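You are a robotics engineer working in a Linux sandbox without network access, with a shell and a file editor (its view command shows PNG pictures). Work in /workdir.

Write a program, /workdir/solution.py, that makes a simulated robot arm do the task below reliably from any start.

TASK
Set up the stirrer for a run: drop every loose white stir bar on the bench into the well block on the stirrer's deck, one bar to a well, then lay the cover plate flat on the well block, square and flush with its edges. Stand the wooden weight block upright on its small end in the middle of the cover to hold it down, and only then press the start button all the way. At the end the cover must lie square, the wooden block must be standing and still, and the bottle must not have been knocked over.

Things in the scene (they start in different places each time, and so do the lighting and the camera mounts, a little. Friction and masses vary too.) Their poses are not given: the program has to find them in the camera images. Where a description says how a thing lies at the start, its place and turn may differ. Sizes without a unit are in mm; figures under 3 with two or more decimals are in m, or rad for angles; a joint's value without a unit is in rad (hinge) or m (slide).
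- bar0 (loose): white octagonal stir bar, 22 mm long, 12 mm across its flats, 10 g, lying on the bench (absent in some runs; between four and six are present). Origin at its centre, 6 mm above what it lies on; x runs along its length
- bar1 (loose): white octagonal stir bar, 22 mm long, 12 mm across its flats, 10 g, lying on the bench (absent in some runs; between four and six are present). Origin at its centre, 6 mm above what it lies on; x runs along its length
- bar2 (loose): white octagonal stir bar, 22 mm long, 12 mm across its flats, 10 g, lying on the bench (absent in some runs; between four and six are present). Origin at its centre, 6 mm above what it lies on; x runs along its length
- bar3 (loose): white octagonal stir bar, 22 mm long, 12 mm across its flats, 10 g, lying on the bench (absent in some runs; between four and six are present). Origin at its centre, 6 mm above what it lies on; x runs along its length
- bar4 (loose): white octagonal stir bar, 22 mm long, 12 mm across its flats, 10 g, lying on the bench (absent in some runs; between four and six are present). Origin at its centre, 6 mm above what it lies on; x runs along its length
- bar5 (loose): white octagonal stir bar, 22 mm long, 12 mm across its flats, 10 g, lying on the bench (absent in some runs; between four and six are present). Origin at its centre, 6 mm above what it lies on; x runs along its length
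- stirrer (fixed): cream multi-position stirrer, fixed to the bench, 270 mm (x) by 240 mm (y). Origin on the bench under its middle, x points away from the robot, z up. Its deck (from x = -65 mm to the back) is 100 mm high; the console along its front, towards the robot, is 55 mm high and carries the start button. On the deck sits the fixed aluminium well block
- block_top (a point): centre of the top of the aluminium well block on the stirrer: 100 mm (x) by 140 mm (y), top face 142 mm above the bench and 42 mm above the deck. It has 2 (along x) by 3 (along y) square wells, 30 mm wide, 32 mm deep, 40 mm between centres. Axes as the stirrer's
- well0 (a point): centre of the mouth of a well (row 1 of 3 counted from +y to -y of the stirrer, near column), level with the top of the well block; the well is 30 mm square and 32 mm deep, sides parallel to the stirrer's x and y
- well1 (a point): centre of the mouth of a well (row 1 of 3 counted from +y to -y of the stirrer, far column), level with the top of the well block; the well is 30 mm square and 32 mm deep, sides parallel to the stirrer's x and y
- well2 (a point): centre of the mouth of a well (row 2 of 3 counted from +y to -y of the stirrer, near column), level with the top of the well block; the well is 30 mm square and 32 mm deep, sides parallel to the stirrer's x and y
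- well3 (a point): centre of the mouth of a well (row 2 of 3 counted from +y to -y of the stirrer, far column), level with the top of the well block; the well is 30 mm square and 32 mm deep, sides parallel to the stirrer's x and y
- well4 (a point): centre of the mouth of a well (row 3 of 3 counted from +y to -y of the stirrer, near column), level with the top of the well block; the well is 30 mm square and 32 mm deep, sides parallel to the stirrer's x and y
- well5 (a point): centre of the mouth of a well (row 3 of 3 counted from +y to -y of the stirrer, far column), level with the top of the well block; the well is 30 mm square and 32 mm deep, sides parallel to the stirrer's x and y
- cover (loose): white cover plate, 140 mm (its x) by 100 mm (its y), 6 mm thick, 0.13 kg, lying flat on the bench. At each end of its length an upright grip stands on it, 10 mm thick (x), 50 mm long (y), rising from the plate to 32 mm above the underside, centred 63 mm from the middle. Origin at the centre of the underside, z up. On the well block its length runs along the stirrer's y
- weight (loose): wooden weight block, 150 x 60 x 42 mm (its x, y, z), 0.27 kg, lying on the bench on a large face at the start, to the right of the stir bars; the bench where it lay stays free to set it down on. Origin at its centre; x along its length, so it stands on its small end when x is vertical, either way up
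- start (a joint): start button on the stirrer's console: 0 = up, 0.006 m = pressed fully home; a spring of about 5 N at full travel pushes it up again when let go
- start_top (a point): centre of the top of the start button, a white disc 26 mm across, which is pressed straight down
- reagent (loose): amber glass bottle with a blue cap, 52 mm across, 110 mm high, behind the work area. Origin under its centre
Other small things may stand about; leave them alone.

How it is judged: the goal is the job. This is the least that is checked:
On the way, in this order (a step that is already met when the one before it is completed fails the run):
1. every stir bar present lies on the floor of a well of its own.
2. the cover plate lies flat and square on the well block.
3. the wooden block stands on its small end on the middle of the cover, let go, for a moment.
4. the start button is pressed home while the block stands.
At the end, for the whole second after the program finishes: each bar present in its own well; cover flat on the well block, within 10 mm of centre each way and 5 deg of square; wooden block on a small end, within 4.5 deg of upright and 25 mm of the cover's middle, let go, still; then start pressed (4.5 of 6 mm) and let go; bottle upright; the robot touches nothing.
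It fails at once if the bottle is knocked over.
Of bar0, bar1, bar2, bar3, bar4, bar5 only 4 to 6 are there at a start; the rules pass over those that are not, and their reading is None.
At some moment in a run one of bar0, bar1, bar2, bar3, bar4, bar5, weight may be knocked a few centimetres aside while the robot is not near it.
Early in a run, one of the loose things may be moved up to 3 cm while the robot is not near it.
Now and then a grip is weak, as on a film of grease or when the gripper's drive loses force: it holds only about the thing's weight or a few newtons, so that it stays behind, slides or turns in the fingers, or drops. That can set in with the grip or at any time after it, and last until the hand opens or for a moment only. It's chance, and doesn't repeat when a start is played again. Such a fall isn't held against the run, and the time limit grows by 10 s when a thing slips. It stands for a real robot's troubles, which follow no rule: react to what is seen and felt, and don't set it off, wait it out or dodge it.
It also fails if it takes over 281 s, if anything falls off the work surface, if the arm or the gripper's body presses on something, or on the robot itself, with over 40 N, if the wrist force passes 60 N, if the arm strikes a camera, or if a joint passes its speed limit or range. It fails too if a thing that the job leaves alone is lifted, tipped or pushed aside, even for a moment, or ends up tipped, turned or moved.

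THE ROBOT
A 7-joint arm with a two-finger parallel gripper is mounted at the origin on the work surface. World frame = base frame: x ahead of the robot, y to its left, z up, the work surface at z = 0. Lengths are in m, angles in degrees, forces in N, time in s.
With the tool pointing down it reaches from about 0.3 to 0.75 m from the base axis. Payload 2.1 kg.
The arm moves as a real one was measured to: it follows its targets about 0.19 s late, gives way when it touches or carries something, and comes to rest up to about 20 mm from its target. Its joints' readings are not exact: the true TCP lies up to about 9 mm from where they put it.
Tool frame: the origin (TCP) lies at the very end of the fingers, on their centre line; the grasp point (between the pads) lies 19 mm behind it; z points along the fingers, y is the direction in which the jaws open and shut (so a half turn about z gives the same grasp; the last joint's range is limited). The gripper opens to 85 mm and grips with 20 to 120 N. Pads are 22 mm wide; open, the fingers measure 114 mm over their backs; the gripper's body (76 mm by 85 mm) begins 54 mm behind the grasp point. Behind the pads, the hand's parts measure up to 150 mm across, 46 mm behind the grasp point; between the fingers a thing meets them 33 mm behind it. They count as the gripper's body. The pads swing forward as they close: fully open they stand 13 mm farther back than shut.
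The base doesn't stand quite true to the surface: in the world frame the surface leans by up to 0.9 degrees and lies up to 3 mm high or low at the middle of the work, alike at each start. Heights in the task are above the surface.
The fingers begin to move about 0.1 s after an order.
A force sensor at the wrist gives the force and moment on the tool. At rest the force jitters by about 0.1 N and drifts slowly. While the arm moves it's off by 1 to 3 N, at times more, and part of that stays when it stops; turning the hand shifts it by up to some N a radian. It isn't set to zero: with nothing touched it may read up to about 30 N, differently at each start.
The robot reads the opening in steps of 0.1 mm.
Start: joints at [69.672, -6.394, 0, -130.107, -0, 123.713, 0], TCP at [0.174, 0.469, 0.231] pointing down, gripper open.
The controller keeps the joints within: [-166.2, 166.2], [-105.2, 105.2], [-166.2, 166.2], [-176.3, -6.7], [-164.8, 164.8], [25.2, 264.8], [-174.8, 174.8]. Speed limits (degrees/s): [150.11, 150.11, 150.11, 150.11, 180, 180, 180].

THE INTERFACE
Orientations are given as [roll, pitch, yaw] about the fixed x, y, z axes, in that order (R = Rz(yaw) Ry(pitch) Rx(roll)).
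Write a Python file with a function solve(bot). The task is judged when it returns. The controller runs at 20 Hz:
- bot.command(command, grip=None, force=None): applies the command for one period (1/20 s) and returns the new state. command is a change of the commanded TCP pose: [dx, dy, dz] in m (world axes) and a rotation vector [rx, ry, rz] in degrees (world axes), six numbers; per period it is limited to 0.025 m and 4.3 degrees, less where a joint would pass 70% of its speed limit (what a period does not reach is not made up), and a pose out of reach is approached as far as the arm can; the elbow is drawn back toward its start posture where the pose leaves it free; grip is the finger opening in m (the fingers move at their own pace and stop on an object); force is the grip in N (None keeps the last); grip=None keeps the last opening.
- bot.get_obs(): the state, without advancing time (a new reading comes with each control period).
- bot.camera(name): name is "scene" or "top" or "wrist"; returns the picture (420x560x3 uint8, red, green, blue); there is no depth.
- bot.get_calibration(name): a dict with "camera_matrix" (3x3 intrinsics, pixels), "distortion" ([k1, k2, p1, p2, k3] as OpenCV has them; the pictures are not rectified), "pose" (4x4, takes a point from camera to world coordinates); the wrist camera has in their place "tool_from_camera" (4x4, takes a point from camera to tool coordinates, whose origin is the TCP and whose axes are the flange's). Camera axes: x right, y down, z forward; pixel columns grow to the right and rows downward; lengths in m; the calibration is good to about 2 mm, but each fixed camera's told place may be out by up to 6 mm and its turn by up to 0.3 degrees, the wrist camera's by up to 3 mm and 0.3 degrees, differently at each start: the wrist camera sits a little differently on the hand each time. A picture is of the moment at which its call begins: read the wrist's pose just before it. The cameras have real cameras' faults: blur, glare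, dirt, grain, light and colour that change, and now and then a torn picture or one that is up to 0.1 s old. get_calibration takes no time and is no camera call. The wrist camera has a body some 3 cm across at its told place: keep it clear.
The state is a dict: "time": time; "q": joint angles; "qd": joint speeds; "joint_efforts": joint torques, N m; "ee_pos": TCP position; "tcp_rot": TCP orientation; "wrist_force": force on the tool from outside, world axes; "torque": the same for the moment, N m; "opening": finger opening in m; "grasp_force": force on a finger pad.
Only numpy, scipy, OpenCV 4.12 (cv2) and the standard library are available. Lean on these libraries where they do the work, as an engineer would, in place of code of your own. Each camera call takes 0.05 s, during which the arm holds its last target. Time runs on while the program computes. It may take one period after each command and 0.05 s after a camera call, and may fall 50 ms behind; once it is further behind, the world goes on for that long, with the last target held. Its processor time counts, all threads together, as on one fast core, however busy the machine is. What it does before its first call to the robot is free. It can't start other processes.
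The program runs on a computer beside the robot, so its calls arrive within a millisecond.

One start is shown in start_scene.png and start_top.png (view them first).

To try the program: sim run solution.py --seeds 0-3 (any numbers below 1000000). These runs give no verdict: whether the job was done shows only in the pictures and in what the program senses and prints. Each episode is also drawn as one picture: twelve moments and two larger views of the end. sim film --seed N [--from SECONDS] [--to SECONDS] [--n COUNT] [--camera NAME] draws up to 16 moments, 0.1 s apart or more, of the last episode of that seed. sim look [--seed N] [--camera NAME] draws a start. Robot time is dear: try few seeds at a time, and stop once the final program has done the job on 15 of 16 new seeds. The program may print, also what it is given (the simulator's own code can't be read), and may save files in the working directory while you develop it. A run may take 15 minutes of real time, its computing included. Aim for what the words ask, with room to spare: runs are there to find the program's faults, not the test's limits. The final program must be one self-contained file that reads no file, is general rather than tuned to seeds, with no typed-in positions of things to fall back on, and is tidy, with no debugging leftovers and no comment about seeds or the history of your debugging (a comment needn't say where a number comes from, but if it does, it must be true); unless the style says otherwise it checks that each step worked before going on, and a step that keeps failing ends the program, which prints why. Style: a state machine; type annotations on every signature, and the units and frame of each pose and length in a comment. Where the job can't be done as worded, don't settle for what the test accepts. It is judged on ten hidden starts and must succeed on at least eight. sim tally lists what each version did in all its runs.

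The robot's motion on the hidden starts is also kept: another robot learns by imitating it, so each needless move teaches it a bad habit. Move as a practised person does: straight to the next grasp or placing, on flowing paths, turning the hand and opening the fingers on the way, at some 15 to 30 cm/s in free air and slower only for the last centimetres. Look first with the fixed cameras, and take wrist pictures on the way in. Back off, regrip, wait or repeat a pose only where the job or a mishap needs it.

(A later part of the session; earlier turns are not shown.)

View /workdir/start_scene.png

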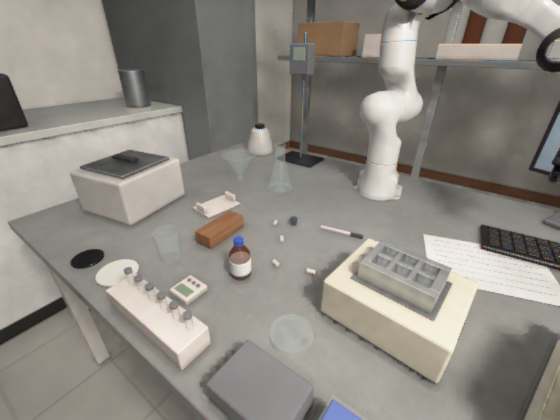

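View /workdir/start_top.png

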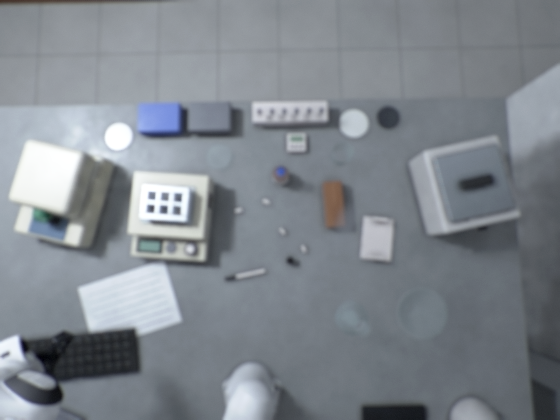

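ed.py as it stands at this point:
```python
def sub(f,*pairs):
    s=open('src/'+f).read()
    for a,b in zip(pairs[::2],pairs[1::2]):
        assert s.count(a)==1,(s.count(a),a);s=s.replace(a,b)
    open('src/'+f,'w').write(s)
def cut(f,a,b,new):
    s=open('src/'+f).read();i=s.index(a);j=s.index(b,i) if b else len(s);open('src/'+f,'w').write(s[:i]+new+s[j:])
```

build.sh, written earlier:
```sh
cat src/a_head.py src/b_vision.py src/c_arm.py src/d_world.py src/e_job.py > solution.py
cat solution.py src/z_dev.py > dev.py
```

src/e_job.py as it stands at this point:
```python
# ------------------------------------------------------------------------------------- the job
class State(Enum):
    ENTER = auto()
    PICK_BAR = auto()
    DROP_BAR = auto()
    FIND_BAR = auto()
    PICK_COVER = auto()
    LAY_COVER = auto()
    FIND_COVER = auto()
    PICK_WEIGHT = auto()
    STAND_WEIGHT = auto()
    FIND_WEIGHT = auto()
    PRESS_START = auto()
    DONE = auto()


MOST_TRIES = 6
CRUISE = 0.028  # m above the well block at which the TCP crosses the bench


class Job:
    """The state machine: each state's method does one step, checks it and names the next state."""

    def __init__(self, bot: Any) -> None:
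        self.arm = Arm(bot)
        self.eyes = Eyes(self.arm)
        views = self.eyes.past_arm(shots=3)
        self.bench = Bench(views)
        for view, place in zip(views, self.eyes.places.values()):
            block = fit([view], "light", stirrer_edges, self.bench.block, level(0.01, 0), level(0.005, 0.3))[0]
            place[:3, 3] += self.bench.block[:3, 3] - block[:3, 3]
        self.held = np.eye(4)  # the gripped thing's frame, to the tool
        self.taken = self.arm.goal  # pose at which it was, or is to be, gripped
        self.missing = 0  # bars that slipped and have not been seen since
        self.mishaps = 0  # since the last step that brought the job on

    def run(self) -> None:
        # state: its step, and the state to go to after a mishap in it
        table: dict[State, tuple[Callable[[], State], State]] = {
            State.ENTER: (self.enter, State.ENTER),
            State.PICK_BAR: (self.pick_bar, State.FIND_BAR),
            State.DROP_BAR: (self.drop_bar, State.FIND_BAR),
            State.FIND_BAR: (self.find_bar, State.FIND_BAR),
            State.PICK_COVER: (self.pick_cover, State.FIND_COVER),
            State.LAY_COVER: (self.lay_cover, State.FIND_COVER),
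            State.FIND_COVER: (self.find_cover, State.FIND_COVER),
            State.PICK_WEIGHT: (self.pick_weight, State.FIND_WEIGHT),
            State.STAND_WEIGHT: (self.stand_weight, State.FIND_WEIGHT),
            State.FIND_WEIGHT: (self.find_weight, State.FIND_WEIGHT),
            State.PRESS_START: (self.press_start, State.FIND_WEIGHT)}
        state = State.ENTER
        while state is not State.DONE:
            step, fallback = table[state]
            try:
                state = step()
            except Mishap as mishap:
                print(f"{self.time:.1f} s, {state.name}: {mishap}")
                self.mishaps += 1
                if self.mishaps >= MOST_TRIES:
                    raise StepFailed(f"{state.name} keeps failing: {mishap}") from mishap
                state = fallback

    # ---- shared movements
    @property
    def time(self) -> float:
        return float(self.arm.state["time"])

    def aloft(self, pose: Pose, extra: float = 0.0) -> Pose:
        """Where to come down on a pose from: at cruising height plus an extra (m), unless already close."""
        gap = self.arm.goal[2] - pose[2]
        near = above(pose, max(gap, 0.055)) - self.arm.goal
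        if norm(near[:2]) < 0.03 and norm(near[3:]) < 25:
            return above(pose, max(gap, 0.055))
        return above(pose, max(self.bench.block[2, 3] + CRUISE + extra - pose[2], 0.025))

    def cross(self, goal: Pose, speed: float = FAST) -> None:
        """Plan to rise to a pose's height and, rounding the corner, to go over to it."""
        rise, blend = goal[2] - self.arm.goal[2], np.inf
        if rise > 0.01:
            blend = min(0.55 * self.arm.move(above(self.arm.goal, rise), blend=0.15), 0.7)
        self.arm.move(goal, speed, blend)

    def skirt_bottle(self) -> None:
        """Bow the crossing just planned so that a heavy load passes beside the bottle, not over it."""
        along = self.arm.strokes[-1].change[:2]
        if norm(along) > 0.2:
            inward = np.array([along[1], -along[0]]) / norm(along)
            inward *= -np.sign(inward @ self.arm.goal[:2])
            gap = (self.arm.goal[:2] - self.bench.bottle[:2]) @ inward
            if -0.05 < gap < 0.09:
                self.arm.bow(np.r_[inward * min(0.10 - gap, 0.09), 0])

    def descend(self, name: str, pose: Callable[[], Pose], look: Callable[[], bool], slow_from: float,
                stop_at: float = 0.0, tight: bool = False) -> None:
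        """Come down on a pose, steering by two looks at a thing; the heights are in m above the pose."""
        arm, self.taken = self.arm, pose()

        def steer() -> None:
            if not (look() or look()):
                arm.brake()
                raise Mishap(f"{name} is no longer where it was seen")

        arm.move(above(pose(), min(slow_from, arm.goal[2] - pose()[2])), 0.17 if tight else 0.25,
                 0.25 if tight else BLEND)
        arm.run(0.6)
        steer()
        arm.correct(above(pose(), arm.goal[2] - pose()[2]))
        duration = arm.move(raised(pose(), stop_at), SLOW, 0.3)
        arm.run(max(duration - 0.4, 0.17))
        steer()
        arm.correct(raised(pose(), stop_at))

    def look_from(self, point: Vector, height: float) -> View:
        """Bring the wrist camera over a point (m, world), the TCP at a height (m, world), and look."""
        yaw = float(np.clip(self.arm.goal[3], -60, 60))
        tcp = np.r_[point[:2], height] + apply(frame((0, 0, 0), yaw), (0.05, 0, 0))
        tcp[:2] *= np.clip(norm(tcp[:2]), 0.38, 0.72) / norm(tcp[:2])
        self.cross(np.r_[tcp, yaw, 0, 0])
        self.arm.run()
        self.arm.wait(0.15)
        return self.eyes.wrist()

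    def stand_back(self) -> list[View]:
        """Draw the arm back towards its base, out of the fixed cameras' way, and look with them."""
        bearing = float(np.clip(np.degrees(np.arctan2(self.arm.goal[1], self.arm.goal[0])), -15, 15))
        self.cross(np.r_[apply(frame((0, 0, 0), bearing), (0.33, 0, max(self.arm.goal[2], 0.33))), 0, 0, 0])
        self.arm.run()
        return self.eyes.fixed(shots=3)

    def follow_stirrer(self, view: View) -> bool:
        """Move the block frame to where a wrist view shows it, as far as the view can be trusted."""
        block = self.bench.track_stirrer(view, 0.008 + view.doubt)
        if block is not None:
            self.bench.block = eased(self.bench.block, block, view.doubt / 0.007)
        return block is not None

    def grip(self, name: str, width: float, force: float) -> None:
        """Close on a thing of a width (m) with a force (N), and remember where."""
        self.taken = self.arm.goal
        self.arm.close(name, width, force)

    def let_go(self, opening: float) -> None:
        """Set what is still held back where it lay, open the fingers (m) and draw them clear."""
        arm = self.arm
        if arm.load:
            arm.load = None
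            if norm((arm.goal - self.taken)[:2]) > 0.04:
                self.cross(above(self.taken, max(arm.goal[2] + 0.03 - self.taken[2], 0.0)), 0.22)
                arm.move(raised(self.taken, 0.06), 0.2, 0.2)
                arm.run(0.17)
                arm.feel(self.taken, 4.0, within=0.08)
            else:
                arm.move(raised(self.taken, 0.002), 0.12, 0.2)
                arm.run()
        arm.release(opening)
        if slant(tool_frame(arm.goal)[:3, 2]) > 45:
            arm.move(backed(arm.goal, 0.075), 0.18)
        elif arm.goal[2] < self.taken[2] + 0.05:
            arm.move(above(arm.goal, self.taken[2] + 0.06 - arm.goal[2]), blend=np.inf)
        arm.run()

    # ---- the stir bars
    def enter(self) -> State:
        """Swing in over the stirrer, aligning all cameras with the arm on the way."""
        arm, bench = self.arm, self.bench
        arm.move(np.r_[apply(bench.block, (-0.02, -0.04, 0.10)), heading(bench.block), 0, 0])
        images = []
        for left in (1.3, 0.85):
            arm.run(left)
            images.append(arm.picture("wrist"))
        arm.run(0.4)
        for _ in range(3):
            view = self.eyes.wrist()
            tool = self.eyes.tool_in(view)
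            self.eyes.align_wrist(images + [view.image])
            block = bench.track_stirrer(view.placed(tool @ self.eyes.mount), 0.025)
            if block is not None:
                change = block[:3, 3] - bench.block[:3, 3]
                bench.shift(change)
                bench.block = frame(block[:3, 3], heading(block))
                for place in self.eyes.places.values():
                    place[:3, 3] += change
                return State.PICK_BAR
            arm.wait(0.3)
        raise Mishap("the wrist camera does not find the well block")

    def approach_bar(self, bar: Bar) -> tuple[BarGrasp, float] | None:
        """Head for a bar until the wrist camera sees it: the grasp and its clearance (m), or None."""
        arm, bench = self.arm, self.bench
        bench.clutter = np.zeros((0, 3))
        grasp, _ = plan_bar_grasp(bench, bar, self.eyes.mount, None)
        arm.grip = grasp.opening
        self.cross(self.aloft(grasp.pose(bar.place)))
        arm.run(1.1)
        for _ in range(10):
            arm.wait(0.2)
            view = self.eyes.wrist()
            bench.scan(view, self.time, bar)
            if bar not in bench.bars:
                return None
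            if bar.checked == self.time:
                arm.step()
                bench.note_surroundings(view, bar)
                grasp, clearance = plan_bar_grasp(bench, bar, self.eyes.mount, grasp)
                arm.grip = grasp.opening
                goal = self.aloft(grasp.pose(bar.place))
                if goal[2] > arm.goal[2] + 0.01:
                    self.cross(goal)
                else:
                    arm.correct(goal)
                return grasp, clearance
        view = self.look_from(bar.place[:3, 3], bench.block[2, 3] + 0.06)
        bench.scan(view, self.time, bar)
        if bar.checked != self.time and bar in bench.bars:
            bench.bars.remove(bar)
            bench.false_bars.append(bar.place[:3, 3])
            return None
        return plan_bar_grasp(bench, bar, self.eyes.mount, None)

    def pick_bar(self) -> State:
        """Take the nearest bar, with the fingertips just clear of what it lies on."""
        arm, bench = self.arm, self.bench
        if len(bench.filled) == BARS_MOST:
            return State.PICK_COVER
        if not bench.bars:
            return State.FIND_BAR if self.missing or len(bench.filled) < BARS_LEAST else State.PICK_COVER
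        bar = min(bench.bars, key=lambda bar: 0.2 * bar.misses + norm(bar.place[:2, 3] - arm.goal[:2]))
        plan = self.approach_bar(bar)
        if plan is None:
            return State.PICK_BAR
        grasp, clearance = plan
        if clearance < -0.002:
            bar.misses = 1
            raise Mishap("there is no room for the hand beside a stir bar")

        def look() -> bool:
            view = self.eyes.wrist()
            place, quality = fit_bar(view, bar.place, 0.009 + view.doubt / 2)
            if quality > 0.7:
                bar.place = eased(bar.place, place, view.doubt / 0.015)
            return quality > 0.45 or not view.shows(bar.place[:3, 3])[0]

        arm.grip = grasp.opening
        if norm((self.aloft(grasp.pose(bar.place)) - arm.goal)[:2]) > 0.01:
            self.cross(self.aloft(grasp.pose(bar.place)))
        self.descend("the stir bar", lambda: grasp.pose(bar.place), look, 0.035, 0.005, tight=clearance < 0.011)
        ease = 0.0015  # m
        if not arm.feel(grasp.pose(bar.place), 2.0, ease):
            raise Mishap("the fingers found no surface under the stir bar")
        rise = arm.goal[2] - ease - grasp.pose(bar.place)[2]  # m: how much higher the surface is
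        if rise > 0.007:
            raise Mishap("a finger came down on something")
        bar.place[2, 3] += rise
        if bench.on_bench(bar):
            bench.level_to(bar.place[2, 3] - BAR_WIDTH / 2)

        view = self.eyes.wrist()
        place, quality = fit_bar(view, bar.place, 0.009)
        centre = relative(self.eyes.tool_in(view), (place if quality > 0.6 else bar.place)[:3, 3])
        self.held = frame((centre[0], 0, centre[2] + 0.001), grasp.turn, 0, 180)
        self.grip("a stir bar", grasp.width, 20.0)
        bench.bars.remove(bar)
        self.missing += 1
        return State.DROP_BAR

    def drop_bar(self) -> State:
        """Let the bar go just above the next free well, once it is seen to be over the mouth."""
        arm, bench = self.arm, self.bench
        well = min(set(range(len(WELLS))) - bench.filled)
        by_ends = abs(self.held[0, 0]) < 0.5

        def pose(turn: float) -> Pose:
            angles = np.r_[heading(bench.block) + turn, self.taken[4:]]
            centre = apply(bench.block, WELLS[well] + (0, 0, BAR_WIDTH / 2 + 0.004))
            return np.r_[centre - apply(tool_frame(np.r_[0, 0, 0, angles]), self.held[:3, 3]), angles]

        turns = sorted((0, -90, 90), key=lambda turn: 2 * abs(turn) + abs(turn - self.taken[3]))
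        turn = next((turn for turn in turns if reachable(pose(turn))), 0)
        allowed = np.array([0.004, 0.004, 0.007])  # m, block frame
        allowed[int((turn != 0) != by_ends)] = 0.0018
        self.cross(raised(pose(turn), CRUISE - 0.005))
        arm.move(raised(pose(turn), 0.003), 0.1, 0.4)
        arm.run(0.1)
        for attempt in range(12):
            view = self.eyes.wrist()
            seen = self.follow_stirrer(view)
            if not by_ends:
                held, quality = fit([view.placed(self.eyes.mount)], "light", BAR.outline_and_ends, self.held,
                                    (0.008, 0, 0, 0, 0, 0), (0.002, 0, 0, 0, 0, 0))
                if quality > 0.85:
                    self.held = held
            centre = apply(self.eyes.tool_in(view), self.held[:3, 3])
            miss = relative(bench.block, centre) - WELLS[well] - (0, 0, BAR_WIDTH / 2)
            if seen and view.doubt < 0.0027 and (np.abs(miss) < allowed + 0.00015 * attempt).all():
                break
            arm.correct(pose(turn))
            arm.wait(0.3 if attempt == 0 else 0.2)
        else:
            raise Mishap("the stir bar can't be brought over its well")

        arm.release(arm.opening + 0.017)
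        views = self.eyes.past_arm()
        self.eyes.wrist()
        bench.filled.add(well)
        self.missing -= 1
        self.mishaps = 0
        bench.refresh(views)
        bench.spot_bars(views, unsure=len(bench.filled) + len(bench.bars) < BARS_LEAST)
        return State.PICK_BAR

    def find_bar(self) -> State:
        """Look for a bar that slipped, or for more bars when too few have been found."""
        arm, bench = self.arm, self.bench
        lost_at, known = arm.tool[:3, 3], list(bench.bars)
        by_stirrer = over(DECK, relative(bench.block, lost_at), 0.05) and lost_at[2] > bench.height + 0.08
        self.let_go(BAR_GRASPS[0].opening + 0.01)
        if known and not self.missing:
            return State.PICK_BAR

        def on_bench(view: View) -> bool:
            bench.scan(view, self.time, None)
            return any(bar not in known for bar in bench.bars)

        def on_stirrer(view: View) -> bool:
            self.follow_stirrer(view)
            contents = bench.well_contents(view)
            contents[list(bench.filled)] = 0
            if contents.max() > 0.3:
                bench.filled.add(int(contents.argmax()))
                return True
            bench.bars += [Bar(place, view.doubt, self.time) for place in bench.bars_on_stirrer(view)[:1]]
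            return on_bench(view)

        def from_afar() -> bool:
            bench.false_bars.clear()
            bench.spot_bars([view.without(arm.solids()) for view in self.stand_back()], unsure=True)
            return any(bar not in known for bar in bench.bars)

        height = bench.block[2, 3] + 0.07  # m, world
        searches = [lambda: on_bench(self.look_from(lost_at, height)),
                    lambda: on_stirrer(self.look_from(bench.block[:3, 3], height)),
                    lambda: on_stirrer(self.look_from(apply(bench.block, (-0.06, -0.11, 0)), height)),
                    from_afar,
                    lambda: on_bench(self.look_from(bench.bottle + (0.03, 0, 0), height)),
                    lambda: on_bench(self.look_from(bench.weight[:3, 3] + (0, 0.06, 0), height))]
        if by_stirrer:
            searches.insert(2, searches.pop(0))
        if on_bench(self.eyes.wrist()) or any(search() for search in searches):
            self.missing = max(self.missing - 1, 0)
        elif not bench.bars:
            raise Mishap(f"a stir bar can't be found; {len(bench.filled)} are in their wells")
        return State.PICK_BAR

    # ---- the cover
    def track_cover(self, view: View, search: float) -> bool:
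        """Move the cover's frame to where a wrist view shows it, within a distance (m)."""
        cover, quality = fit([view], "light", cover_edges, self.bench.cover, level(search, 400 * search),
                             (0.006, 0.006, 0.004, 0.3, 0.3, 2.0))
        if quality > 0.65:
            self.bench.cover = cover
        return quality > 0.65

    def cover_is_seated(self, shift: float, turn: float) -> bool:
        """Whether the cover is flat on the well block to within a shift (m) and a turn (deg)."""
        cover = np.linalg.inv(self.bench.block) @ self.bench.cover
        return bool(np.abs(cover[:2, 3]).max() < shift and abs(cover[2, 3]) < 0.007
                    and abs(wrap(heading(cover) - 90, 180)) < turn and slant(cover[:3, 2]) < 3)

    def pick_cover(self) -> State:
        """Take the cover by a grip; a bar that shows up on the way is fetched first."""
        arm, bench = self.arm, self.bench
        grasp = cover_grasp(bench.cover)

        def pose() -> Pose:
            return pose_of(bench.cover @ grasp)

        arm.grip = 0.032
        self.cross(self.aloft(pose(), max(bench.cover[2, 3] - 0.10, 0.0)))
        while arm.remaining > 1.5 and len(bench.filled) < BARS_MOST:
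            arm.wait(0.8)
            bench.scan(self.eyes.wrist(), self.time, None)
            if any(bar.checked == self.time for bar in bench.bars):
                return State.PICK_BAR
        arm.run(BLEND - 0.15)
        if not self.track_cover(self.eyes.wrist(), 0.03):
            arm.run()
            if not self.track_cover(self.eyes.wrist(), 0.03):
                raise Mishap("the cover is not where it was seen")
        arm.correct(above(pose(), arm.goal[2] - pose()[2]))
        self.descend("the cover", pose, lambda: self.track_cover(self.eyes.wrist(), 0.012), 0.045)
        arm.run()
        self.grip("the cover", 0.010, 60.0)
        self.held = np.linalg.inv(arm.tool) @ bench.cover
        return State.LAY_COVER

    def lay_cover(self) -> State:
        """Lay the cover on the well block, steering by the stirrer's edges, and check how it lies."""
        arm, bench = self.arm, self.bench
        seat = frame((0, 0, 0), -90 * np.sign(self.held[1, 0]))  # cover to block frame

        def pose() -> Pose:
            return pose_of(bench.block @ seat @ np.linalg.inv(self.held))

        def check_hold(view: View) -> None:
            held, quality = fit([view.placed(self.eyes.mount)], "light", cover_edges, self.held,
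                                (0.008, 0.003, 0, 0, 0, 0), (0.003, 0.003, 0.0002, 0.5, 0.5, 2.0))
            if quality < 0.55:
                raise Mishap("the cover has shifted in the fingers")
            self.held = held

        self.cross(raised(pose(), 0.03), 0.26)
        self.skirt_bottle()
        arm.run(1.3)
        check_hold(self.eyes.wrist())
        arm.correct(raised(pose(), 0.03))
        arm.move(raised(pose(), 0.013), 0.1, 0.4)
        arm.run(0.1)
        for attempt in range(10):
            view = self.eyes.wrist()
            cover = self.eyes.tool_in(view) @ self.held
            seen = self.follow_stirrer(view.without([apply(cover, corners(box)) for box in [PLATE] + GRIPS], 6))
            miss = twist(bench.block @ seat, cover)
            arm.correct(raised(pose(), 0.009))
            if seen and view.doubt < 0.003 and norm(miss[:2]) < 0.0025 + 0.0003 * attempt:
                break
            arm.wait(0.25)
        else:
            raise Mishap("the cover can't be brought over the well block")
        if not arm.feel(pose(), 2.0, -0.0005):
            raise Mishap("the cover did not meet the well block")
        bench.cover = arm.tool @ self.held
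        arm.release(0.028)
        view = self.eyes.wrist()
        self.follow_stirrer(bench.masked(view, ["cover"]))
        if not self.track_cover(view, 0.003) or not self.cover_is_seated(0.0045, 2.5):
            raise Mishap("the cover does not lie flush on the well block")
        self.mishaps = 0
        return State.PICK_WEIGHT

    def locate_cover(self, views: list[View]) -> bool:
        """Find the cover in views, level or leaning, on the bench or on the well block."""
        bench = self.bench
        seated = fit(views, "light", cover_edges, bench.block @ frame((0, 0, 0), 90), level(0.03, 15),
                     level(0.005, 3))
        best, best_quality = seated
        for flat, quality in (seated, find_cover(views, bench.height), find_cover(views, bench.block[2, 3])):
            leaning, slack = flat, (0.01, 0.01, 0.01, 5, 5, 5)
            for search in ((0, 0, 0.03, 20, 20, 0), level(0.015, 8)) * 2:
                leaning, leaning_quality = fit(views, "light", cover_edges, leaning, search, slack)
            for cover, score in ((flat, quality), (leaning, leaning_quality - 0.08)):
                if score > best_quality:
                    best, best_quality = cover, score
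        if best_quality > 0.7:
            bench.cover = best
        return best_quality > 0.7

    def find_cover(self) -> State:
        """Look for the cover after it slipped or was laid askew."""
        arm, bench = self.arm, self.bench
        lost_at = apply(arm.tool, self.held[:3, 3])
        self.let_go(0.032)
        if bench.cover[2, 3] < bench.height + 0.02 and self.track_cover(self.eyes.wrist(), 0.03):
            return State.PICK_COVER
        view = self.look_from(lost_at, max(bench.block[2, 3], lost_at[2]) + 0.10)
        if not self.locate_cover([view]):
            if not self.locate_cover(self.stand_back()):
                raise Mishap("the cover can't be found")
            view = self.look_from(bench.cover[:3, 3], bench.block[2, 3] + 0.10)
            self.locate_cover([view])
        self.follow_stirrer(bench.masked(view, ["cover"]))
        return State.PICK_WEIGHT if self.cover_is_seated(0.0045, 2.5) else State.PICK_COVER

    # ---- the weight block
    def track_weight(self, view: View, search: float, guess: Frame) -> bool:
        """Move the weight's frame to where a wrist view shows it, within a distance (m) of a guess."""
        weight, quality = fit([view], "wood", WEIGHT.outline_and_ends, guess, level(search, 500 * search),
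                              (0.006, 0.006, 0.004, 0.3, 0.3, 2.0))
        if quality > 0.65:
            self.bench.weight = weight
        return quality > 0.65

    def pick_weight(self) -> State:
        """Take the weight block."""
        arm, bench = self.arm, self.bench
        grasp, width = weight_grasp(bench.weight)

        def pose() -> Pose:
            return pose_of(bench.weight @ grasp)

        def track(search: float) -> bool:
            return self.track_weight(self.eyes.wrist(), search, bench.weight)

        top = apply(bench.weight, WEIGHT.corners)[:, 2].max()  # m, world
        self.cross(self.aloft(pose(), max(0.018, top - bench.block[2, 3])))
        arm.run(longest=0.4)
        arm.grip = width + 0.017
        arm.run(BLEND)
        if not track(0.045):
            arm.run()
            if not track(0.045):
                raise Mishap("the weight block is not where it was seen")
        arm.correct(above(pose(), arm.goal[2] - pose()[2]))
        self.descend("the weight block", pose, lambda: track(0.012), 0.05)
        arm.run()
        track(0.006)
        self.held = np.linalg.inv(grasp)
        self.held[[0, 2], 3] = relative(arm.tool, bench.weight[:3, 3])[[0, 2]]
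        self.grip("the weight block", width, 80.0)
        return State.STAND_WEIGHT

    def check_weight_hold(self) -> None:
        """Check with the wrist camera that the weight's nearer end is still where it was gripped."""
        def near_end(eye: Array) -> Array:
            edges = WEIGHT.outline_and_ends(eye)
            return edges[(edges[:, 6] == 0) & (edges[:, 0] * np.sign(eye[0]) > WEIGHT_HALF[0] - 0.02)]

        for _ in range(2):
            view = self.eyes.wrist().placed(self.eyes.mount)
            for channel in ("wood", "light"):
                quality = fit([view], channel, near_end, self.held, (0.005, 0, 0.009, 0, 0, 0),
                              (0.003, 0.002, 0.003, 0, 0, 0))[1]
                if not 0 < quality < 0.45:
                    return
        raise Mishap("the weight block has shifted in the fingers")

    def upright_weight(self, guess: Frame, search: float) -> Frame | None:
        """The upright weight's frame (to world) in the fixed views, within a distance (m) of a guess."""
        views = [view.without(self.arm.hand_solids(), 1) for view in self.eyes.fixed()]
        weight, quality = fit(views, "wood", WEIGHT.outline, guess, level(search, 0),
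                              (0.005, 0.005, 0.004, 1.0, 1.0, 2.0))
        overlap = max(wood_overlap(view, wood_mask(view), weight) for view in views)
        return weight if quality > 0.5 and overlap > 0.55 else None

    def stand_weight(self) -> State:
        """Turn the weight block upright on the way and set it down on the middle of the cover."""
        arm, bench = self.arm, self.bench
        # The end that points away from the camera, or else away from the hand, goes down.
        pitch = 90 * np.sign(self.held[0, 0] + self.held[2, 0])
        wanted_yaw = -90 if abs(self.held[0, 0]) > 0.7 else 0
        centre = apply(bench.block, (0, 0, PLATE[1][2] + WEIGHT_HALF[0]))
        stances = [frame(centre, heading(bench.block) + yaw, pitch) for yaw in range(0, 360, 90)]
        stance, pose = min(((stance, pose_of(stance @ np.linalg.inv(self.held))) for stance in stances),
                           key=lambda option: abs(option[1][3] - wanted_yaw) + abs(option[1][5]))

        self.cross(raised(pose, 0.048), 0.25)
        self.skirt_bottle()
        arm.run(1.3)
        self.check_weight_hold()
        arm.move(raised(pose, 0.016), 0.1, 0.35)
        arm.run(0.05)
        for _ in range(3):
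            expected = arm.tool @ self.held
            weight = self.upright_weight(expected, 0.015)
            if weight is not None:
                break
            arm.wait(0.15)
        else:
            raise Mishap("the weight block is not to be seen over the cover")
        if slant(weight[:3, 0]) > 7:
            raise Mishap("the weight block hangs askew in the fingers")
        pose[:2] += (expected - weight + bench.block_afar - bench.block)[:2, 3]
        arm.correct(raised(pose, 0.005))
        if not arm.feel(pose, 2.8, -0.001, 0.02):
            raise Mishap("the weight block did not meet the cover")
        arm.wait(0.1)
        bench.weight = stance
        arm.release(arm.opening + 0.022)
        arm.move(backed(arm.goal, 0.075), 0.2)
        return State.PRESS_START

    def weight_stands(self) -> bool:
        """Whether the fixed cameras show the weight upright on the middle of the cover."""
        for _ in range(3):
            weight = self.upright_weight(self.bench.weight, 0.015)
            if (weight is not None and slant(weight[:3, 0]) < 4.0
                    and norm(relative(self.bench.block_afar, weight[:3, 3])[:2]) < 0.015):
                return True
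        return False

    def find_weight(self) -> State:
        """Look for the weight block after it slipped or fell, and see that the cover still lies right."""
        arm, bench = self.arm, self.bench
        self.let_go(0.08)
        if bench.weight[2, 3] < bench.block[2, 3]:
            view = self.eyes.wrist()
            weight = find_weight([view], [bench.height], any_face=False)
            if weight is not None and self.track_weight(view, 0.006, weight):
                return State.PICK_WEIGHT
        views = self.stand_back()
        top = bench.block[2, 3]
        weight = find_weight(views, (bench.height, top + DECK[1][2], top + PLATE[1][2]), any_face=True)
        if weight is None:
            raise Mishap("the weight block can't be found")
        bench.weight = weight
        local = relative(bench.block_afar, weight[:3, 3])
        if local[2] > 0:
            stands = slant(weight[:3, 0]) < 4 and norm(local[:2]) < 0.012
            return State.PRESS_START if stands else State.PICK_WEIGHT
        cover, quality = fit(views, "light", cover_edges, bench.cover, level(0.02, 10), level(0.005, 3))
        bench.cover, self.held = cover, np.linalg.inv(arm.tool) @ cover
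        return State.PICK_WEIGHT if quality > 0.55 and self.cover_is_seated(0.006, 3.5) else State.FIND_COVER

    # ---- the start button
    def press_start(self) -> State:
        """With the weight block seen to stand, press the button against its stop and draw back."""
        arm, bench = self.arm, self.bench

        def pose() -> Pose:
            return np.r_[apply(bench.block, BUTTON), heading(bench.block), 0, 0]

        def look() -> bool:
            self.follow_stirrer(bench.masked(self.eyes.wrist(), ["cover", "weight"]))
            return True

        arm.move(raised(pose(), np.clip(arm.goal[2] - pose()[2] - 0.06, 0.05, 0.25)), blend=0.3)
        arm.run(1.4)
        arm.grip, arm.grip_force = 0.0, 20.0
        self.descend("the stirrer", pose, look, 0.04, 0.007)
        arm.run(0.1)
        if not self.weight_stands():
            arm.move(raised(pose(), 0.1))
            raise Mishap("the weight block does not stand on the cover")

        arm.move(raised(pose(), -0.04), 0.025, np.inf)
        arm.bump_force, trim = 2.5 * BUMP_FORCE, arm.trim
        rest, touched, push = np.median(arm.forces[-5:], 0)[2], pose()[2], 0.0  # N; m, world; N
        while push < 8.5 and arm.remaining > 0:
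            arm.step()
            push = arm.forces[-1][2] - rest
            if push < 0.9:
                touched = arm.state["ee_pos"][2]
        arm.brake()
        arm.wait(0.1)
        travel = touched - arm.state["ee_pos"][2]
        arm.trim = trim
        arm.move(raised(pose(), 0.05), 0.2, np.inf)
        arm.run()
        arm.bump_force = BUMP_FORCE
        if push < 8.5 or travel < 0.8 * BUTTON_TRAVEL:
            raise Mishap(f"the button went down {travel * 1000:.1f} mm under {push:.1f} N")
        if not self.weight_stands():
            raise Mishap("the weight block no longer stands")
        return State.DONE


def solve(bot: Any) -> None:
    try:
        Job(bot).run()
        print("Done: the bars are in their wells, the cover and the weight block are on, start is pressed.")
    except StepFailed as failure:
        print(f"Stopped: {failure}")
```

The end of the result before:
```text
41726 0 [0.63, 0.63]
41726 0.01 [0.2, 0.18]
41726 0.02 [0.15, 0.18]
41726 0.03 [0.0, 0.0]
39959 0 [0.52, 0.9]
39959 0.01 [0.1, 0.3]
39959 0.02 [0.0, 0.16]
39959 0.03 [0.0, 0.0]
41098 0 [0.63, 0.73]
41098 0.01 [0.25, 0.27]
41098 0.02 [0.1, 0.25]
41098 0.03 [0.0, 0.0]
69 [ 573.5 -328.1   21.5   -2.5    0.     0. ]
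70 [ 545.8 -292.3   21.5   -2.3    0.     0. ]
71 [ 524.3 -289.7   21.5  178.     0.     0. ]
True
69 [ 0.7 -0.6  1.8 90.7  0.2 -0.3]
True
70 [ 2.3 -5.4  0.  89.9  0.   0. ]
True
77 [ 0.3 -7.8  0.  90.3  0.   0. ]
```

```bash
cd /workdir && cat > e10.py <<'E'
from ed import *
sub('e_job.py',"if not 0 < quality < 0.45:","if quality > 0.4:",
"""        wanted_yaw = -90 if abs(self.held[0, 0]) > 0.7 else 0
""","""        from_side = abs(self.held[0, 0]) > 0.7
""",
"abs(option[1][3] - wanted_yaw)","abs(option[1][3] + 90 * from_side)",
"""        self.check_weight_hold()
""","""        if from_side:
            self.check_weight_hold()
""")
E
python3 e10.py; sh build.sh
cat > inj.py <<'E'

_S={'n':0,'on':False,'done':set()}
PLAN={40062:[('bar',0,'z',.08),('bar',2,'y',-.10),('weight',0,'z',.06)],
      40961:[('bar',1,'y',-.062),('bar',3,'y',-.16),('cover',0,'z',.05)],
      43676:[('bar',0,'y',-.03),('bar',2,'y',-.095),('weight',0,'y',-.30)],
      39651:[('bar',1,'y',-.02),('bar',2,'z',.14),('cover',0,'y',-.25)]}
def inject(job,st,g,f):
    key=int(LOG['cal']['top']['pose'][0,3]*1e5);a=job.arm
    if _S['on']:
        if job.time>_S['on']: _S['on']=False
        else: return _S['w'],f
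    for i,(what,n,ax,v) in enumerate(PLAN.get(key,[])):
        if i in _S['done'] or not a.load or st!={'bar':'drop_bar','cover':'lay_cover','weight':'stand_weight'}[what]: continue
        if what=='bar' and len(job.bench.filled)!=n: continue
        p=a.state['ee_pos']+0.12*(kinematics(a.state['q'],TCP)[1]@np.radians(a.state['qd']))[:3]
        if (p[2]>v if ax=='z' else relative(job.bench.block,p)[1]>v):
            _S['done'].add(i);_S['w']=a.opening+.008;_S['on']=job.time+(.25 if what=='bar' else .3);print('INJECT',what,ax,v,'%.1f'%job.time);return _S['w'],f
    return g,f
E
cat dev.py inj.py > devi.py; sim run devi.py --seeds 4-7
```

```text
seed 4: ran (85.07 s, 0.82 s of it while the program computed)
  peaks (forces smoothed over 0.04 s; joint_speed as a share of its limit): {'wrist_N': 16.39, 'joint_speed': 0.41}
  printed:
    INJECT bar z 0.08 6.4
    6.9 s, DROP_BAR: a stir bar slipped out of the fingers
    9.3 s, PICK_BAR: a finger came down on something
    INJECT bar y -0.1 28.6
    29.1 s, DROP_BAR: a stir bar slipped out of the fingers
    INJECT weight z 0.06 69.4
    70.0 s, STAND_WEIGHT: the weight block slipped out of the fingers
    Done: the bars are in their wells, the cover and the weight block are on, start is pressed.
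    key 40062 filled 6
seed 5: ran (77.03 s, 0.73 s of it while the program computed)
  peaks (forces smoothed over 0.04 s; joint_speed as a share of its limit): {'wrist_N': 16.33, 'joint_speed': 0.72}
  printed:
    INJECT bar y -0.062 15.4
    15.9 s, DROP_BAR: a stir bar slipped out of the fingers
    INJECT bar y -0.16 29.7
    30.2 s, DROP_BAR: a stir bar slipped out of the fingers
    INJECT cover z 0.05 50.9
    51.4 s, LAY_COVER: the cover slipped out of the fingers
    Done: the bars are in their wells, the cover and the weight block are on, start is pressed.
    key 40961 filled 6
seed 6: ran (97.0 s, 1.65 s of it while the program computed)
  peaks (forces smoothed over 0.04 s; joint_speed as a share of its limit): {'wrist_N': 15.0, 'joint_speed': 0.55}
  printed:
    INJECT bar y -0.03 7.3
    7.8 s, DROP_BAR: a stir bar slipped out of the fingers
    INJECT bar y -0.095 21.3
    21.8 s, DROP_BAR: a stir bar slipped out of the fingers
    INJECT weight y -0.3 62.4
    62.8 s, STAND_WEIGHT: the weight block has shifted in the fingers
    Done: the bars are in their wells, the cover and the weight block are on, start is pressed.
    key 43676 filled 6
seed 7: ran (78.16 s, 0.86 s of it while the program computed)
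  peaks (forces smoothed over 0.04 s; joint_speed as a share of its limit): {'wrist_N': 20.0, 'joint_speed': 0.35}
  printed:
    INJECT bar y -0.02 14.7
    15.2 s, DROP_BAR: a stir bar slipped out of the fingers
    18.9 s, PICK_BAR: the stir bar is no longer where it was seen
    22.0 s, DROP_BAR: the grip on a stir bar gave way
    INJECT bar z 0.14 26.5
    27.0 s, DROP_BAR: a stir bar slipped out of the fingers
    INJECT cover y -0.25 50.3
    50.9 s, LAY_COVER: the cover slipped out of the fingers
    64.1 s, PICK_WEIGHT: the hand ran into something
    Done: the bars are in their wells, the cover and the weight block are on, start is pressed.
    key 39651 filled 4
seed 4 drawn, picture: /workdir/pics/film_47_4.png
seed 5 drawn, picture: /workdir/pics/film_47_5.png
seed 6 drawn, picture: /workdir/pics/film_47_6.png
seed 7 drawn, picture: /workdir/pics/film_47_7.png
4 run
```

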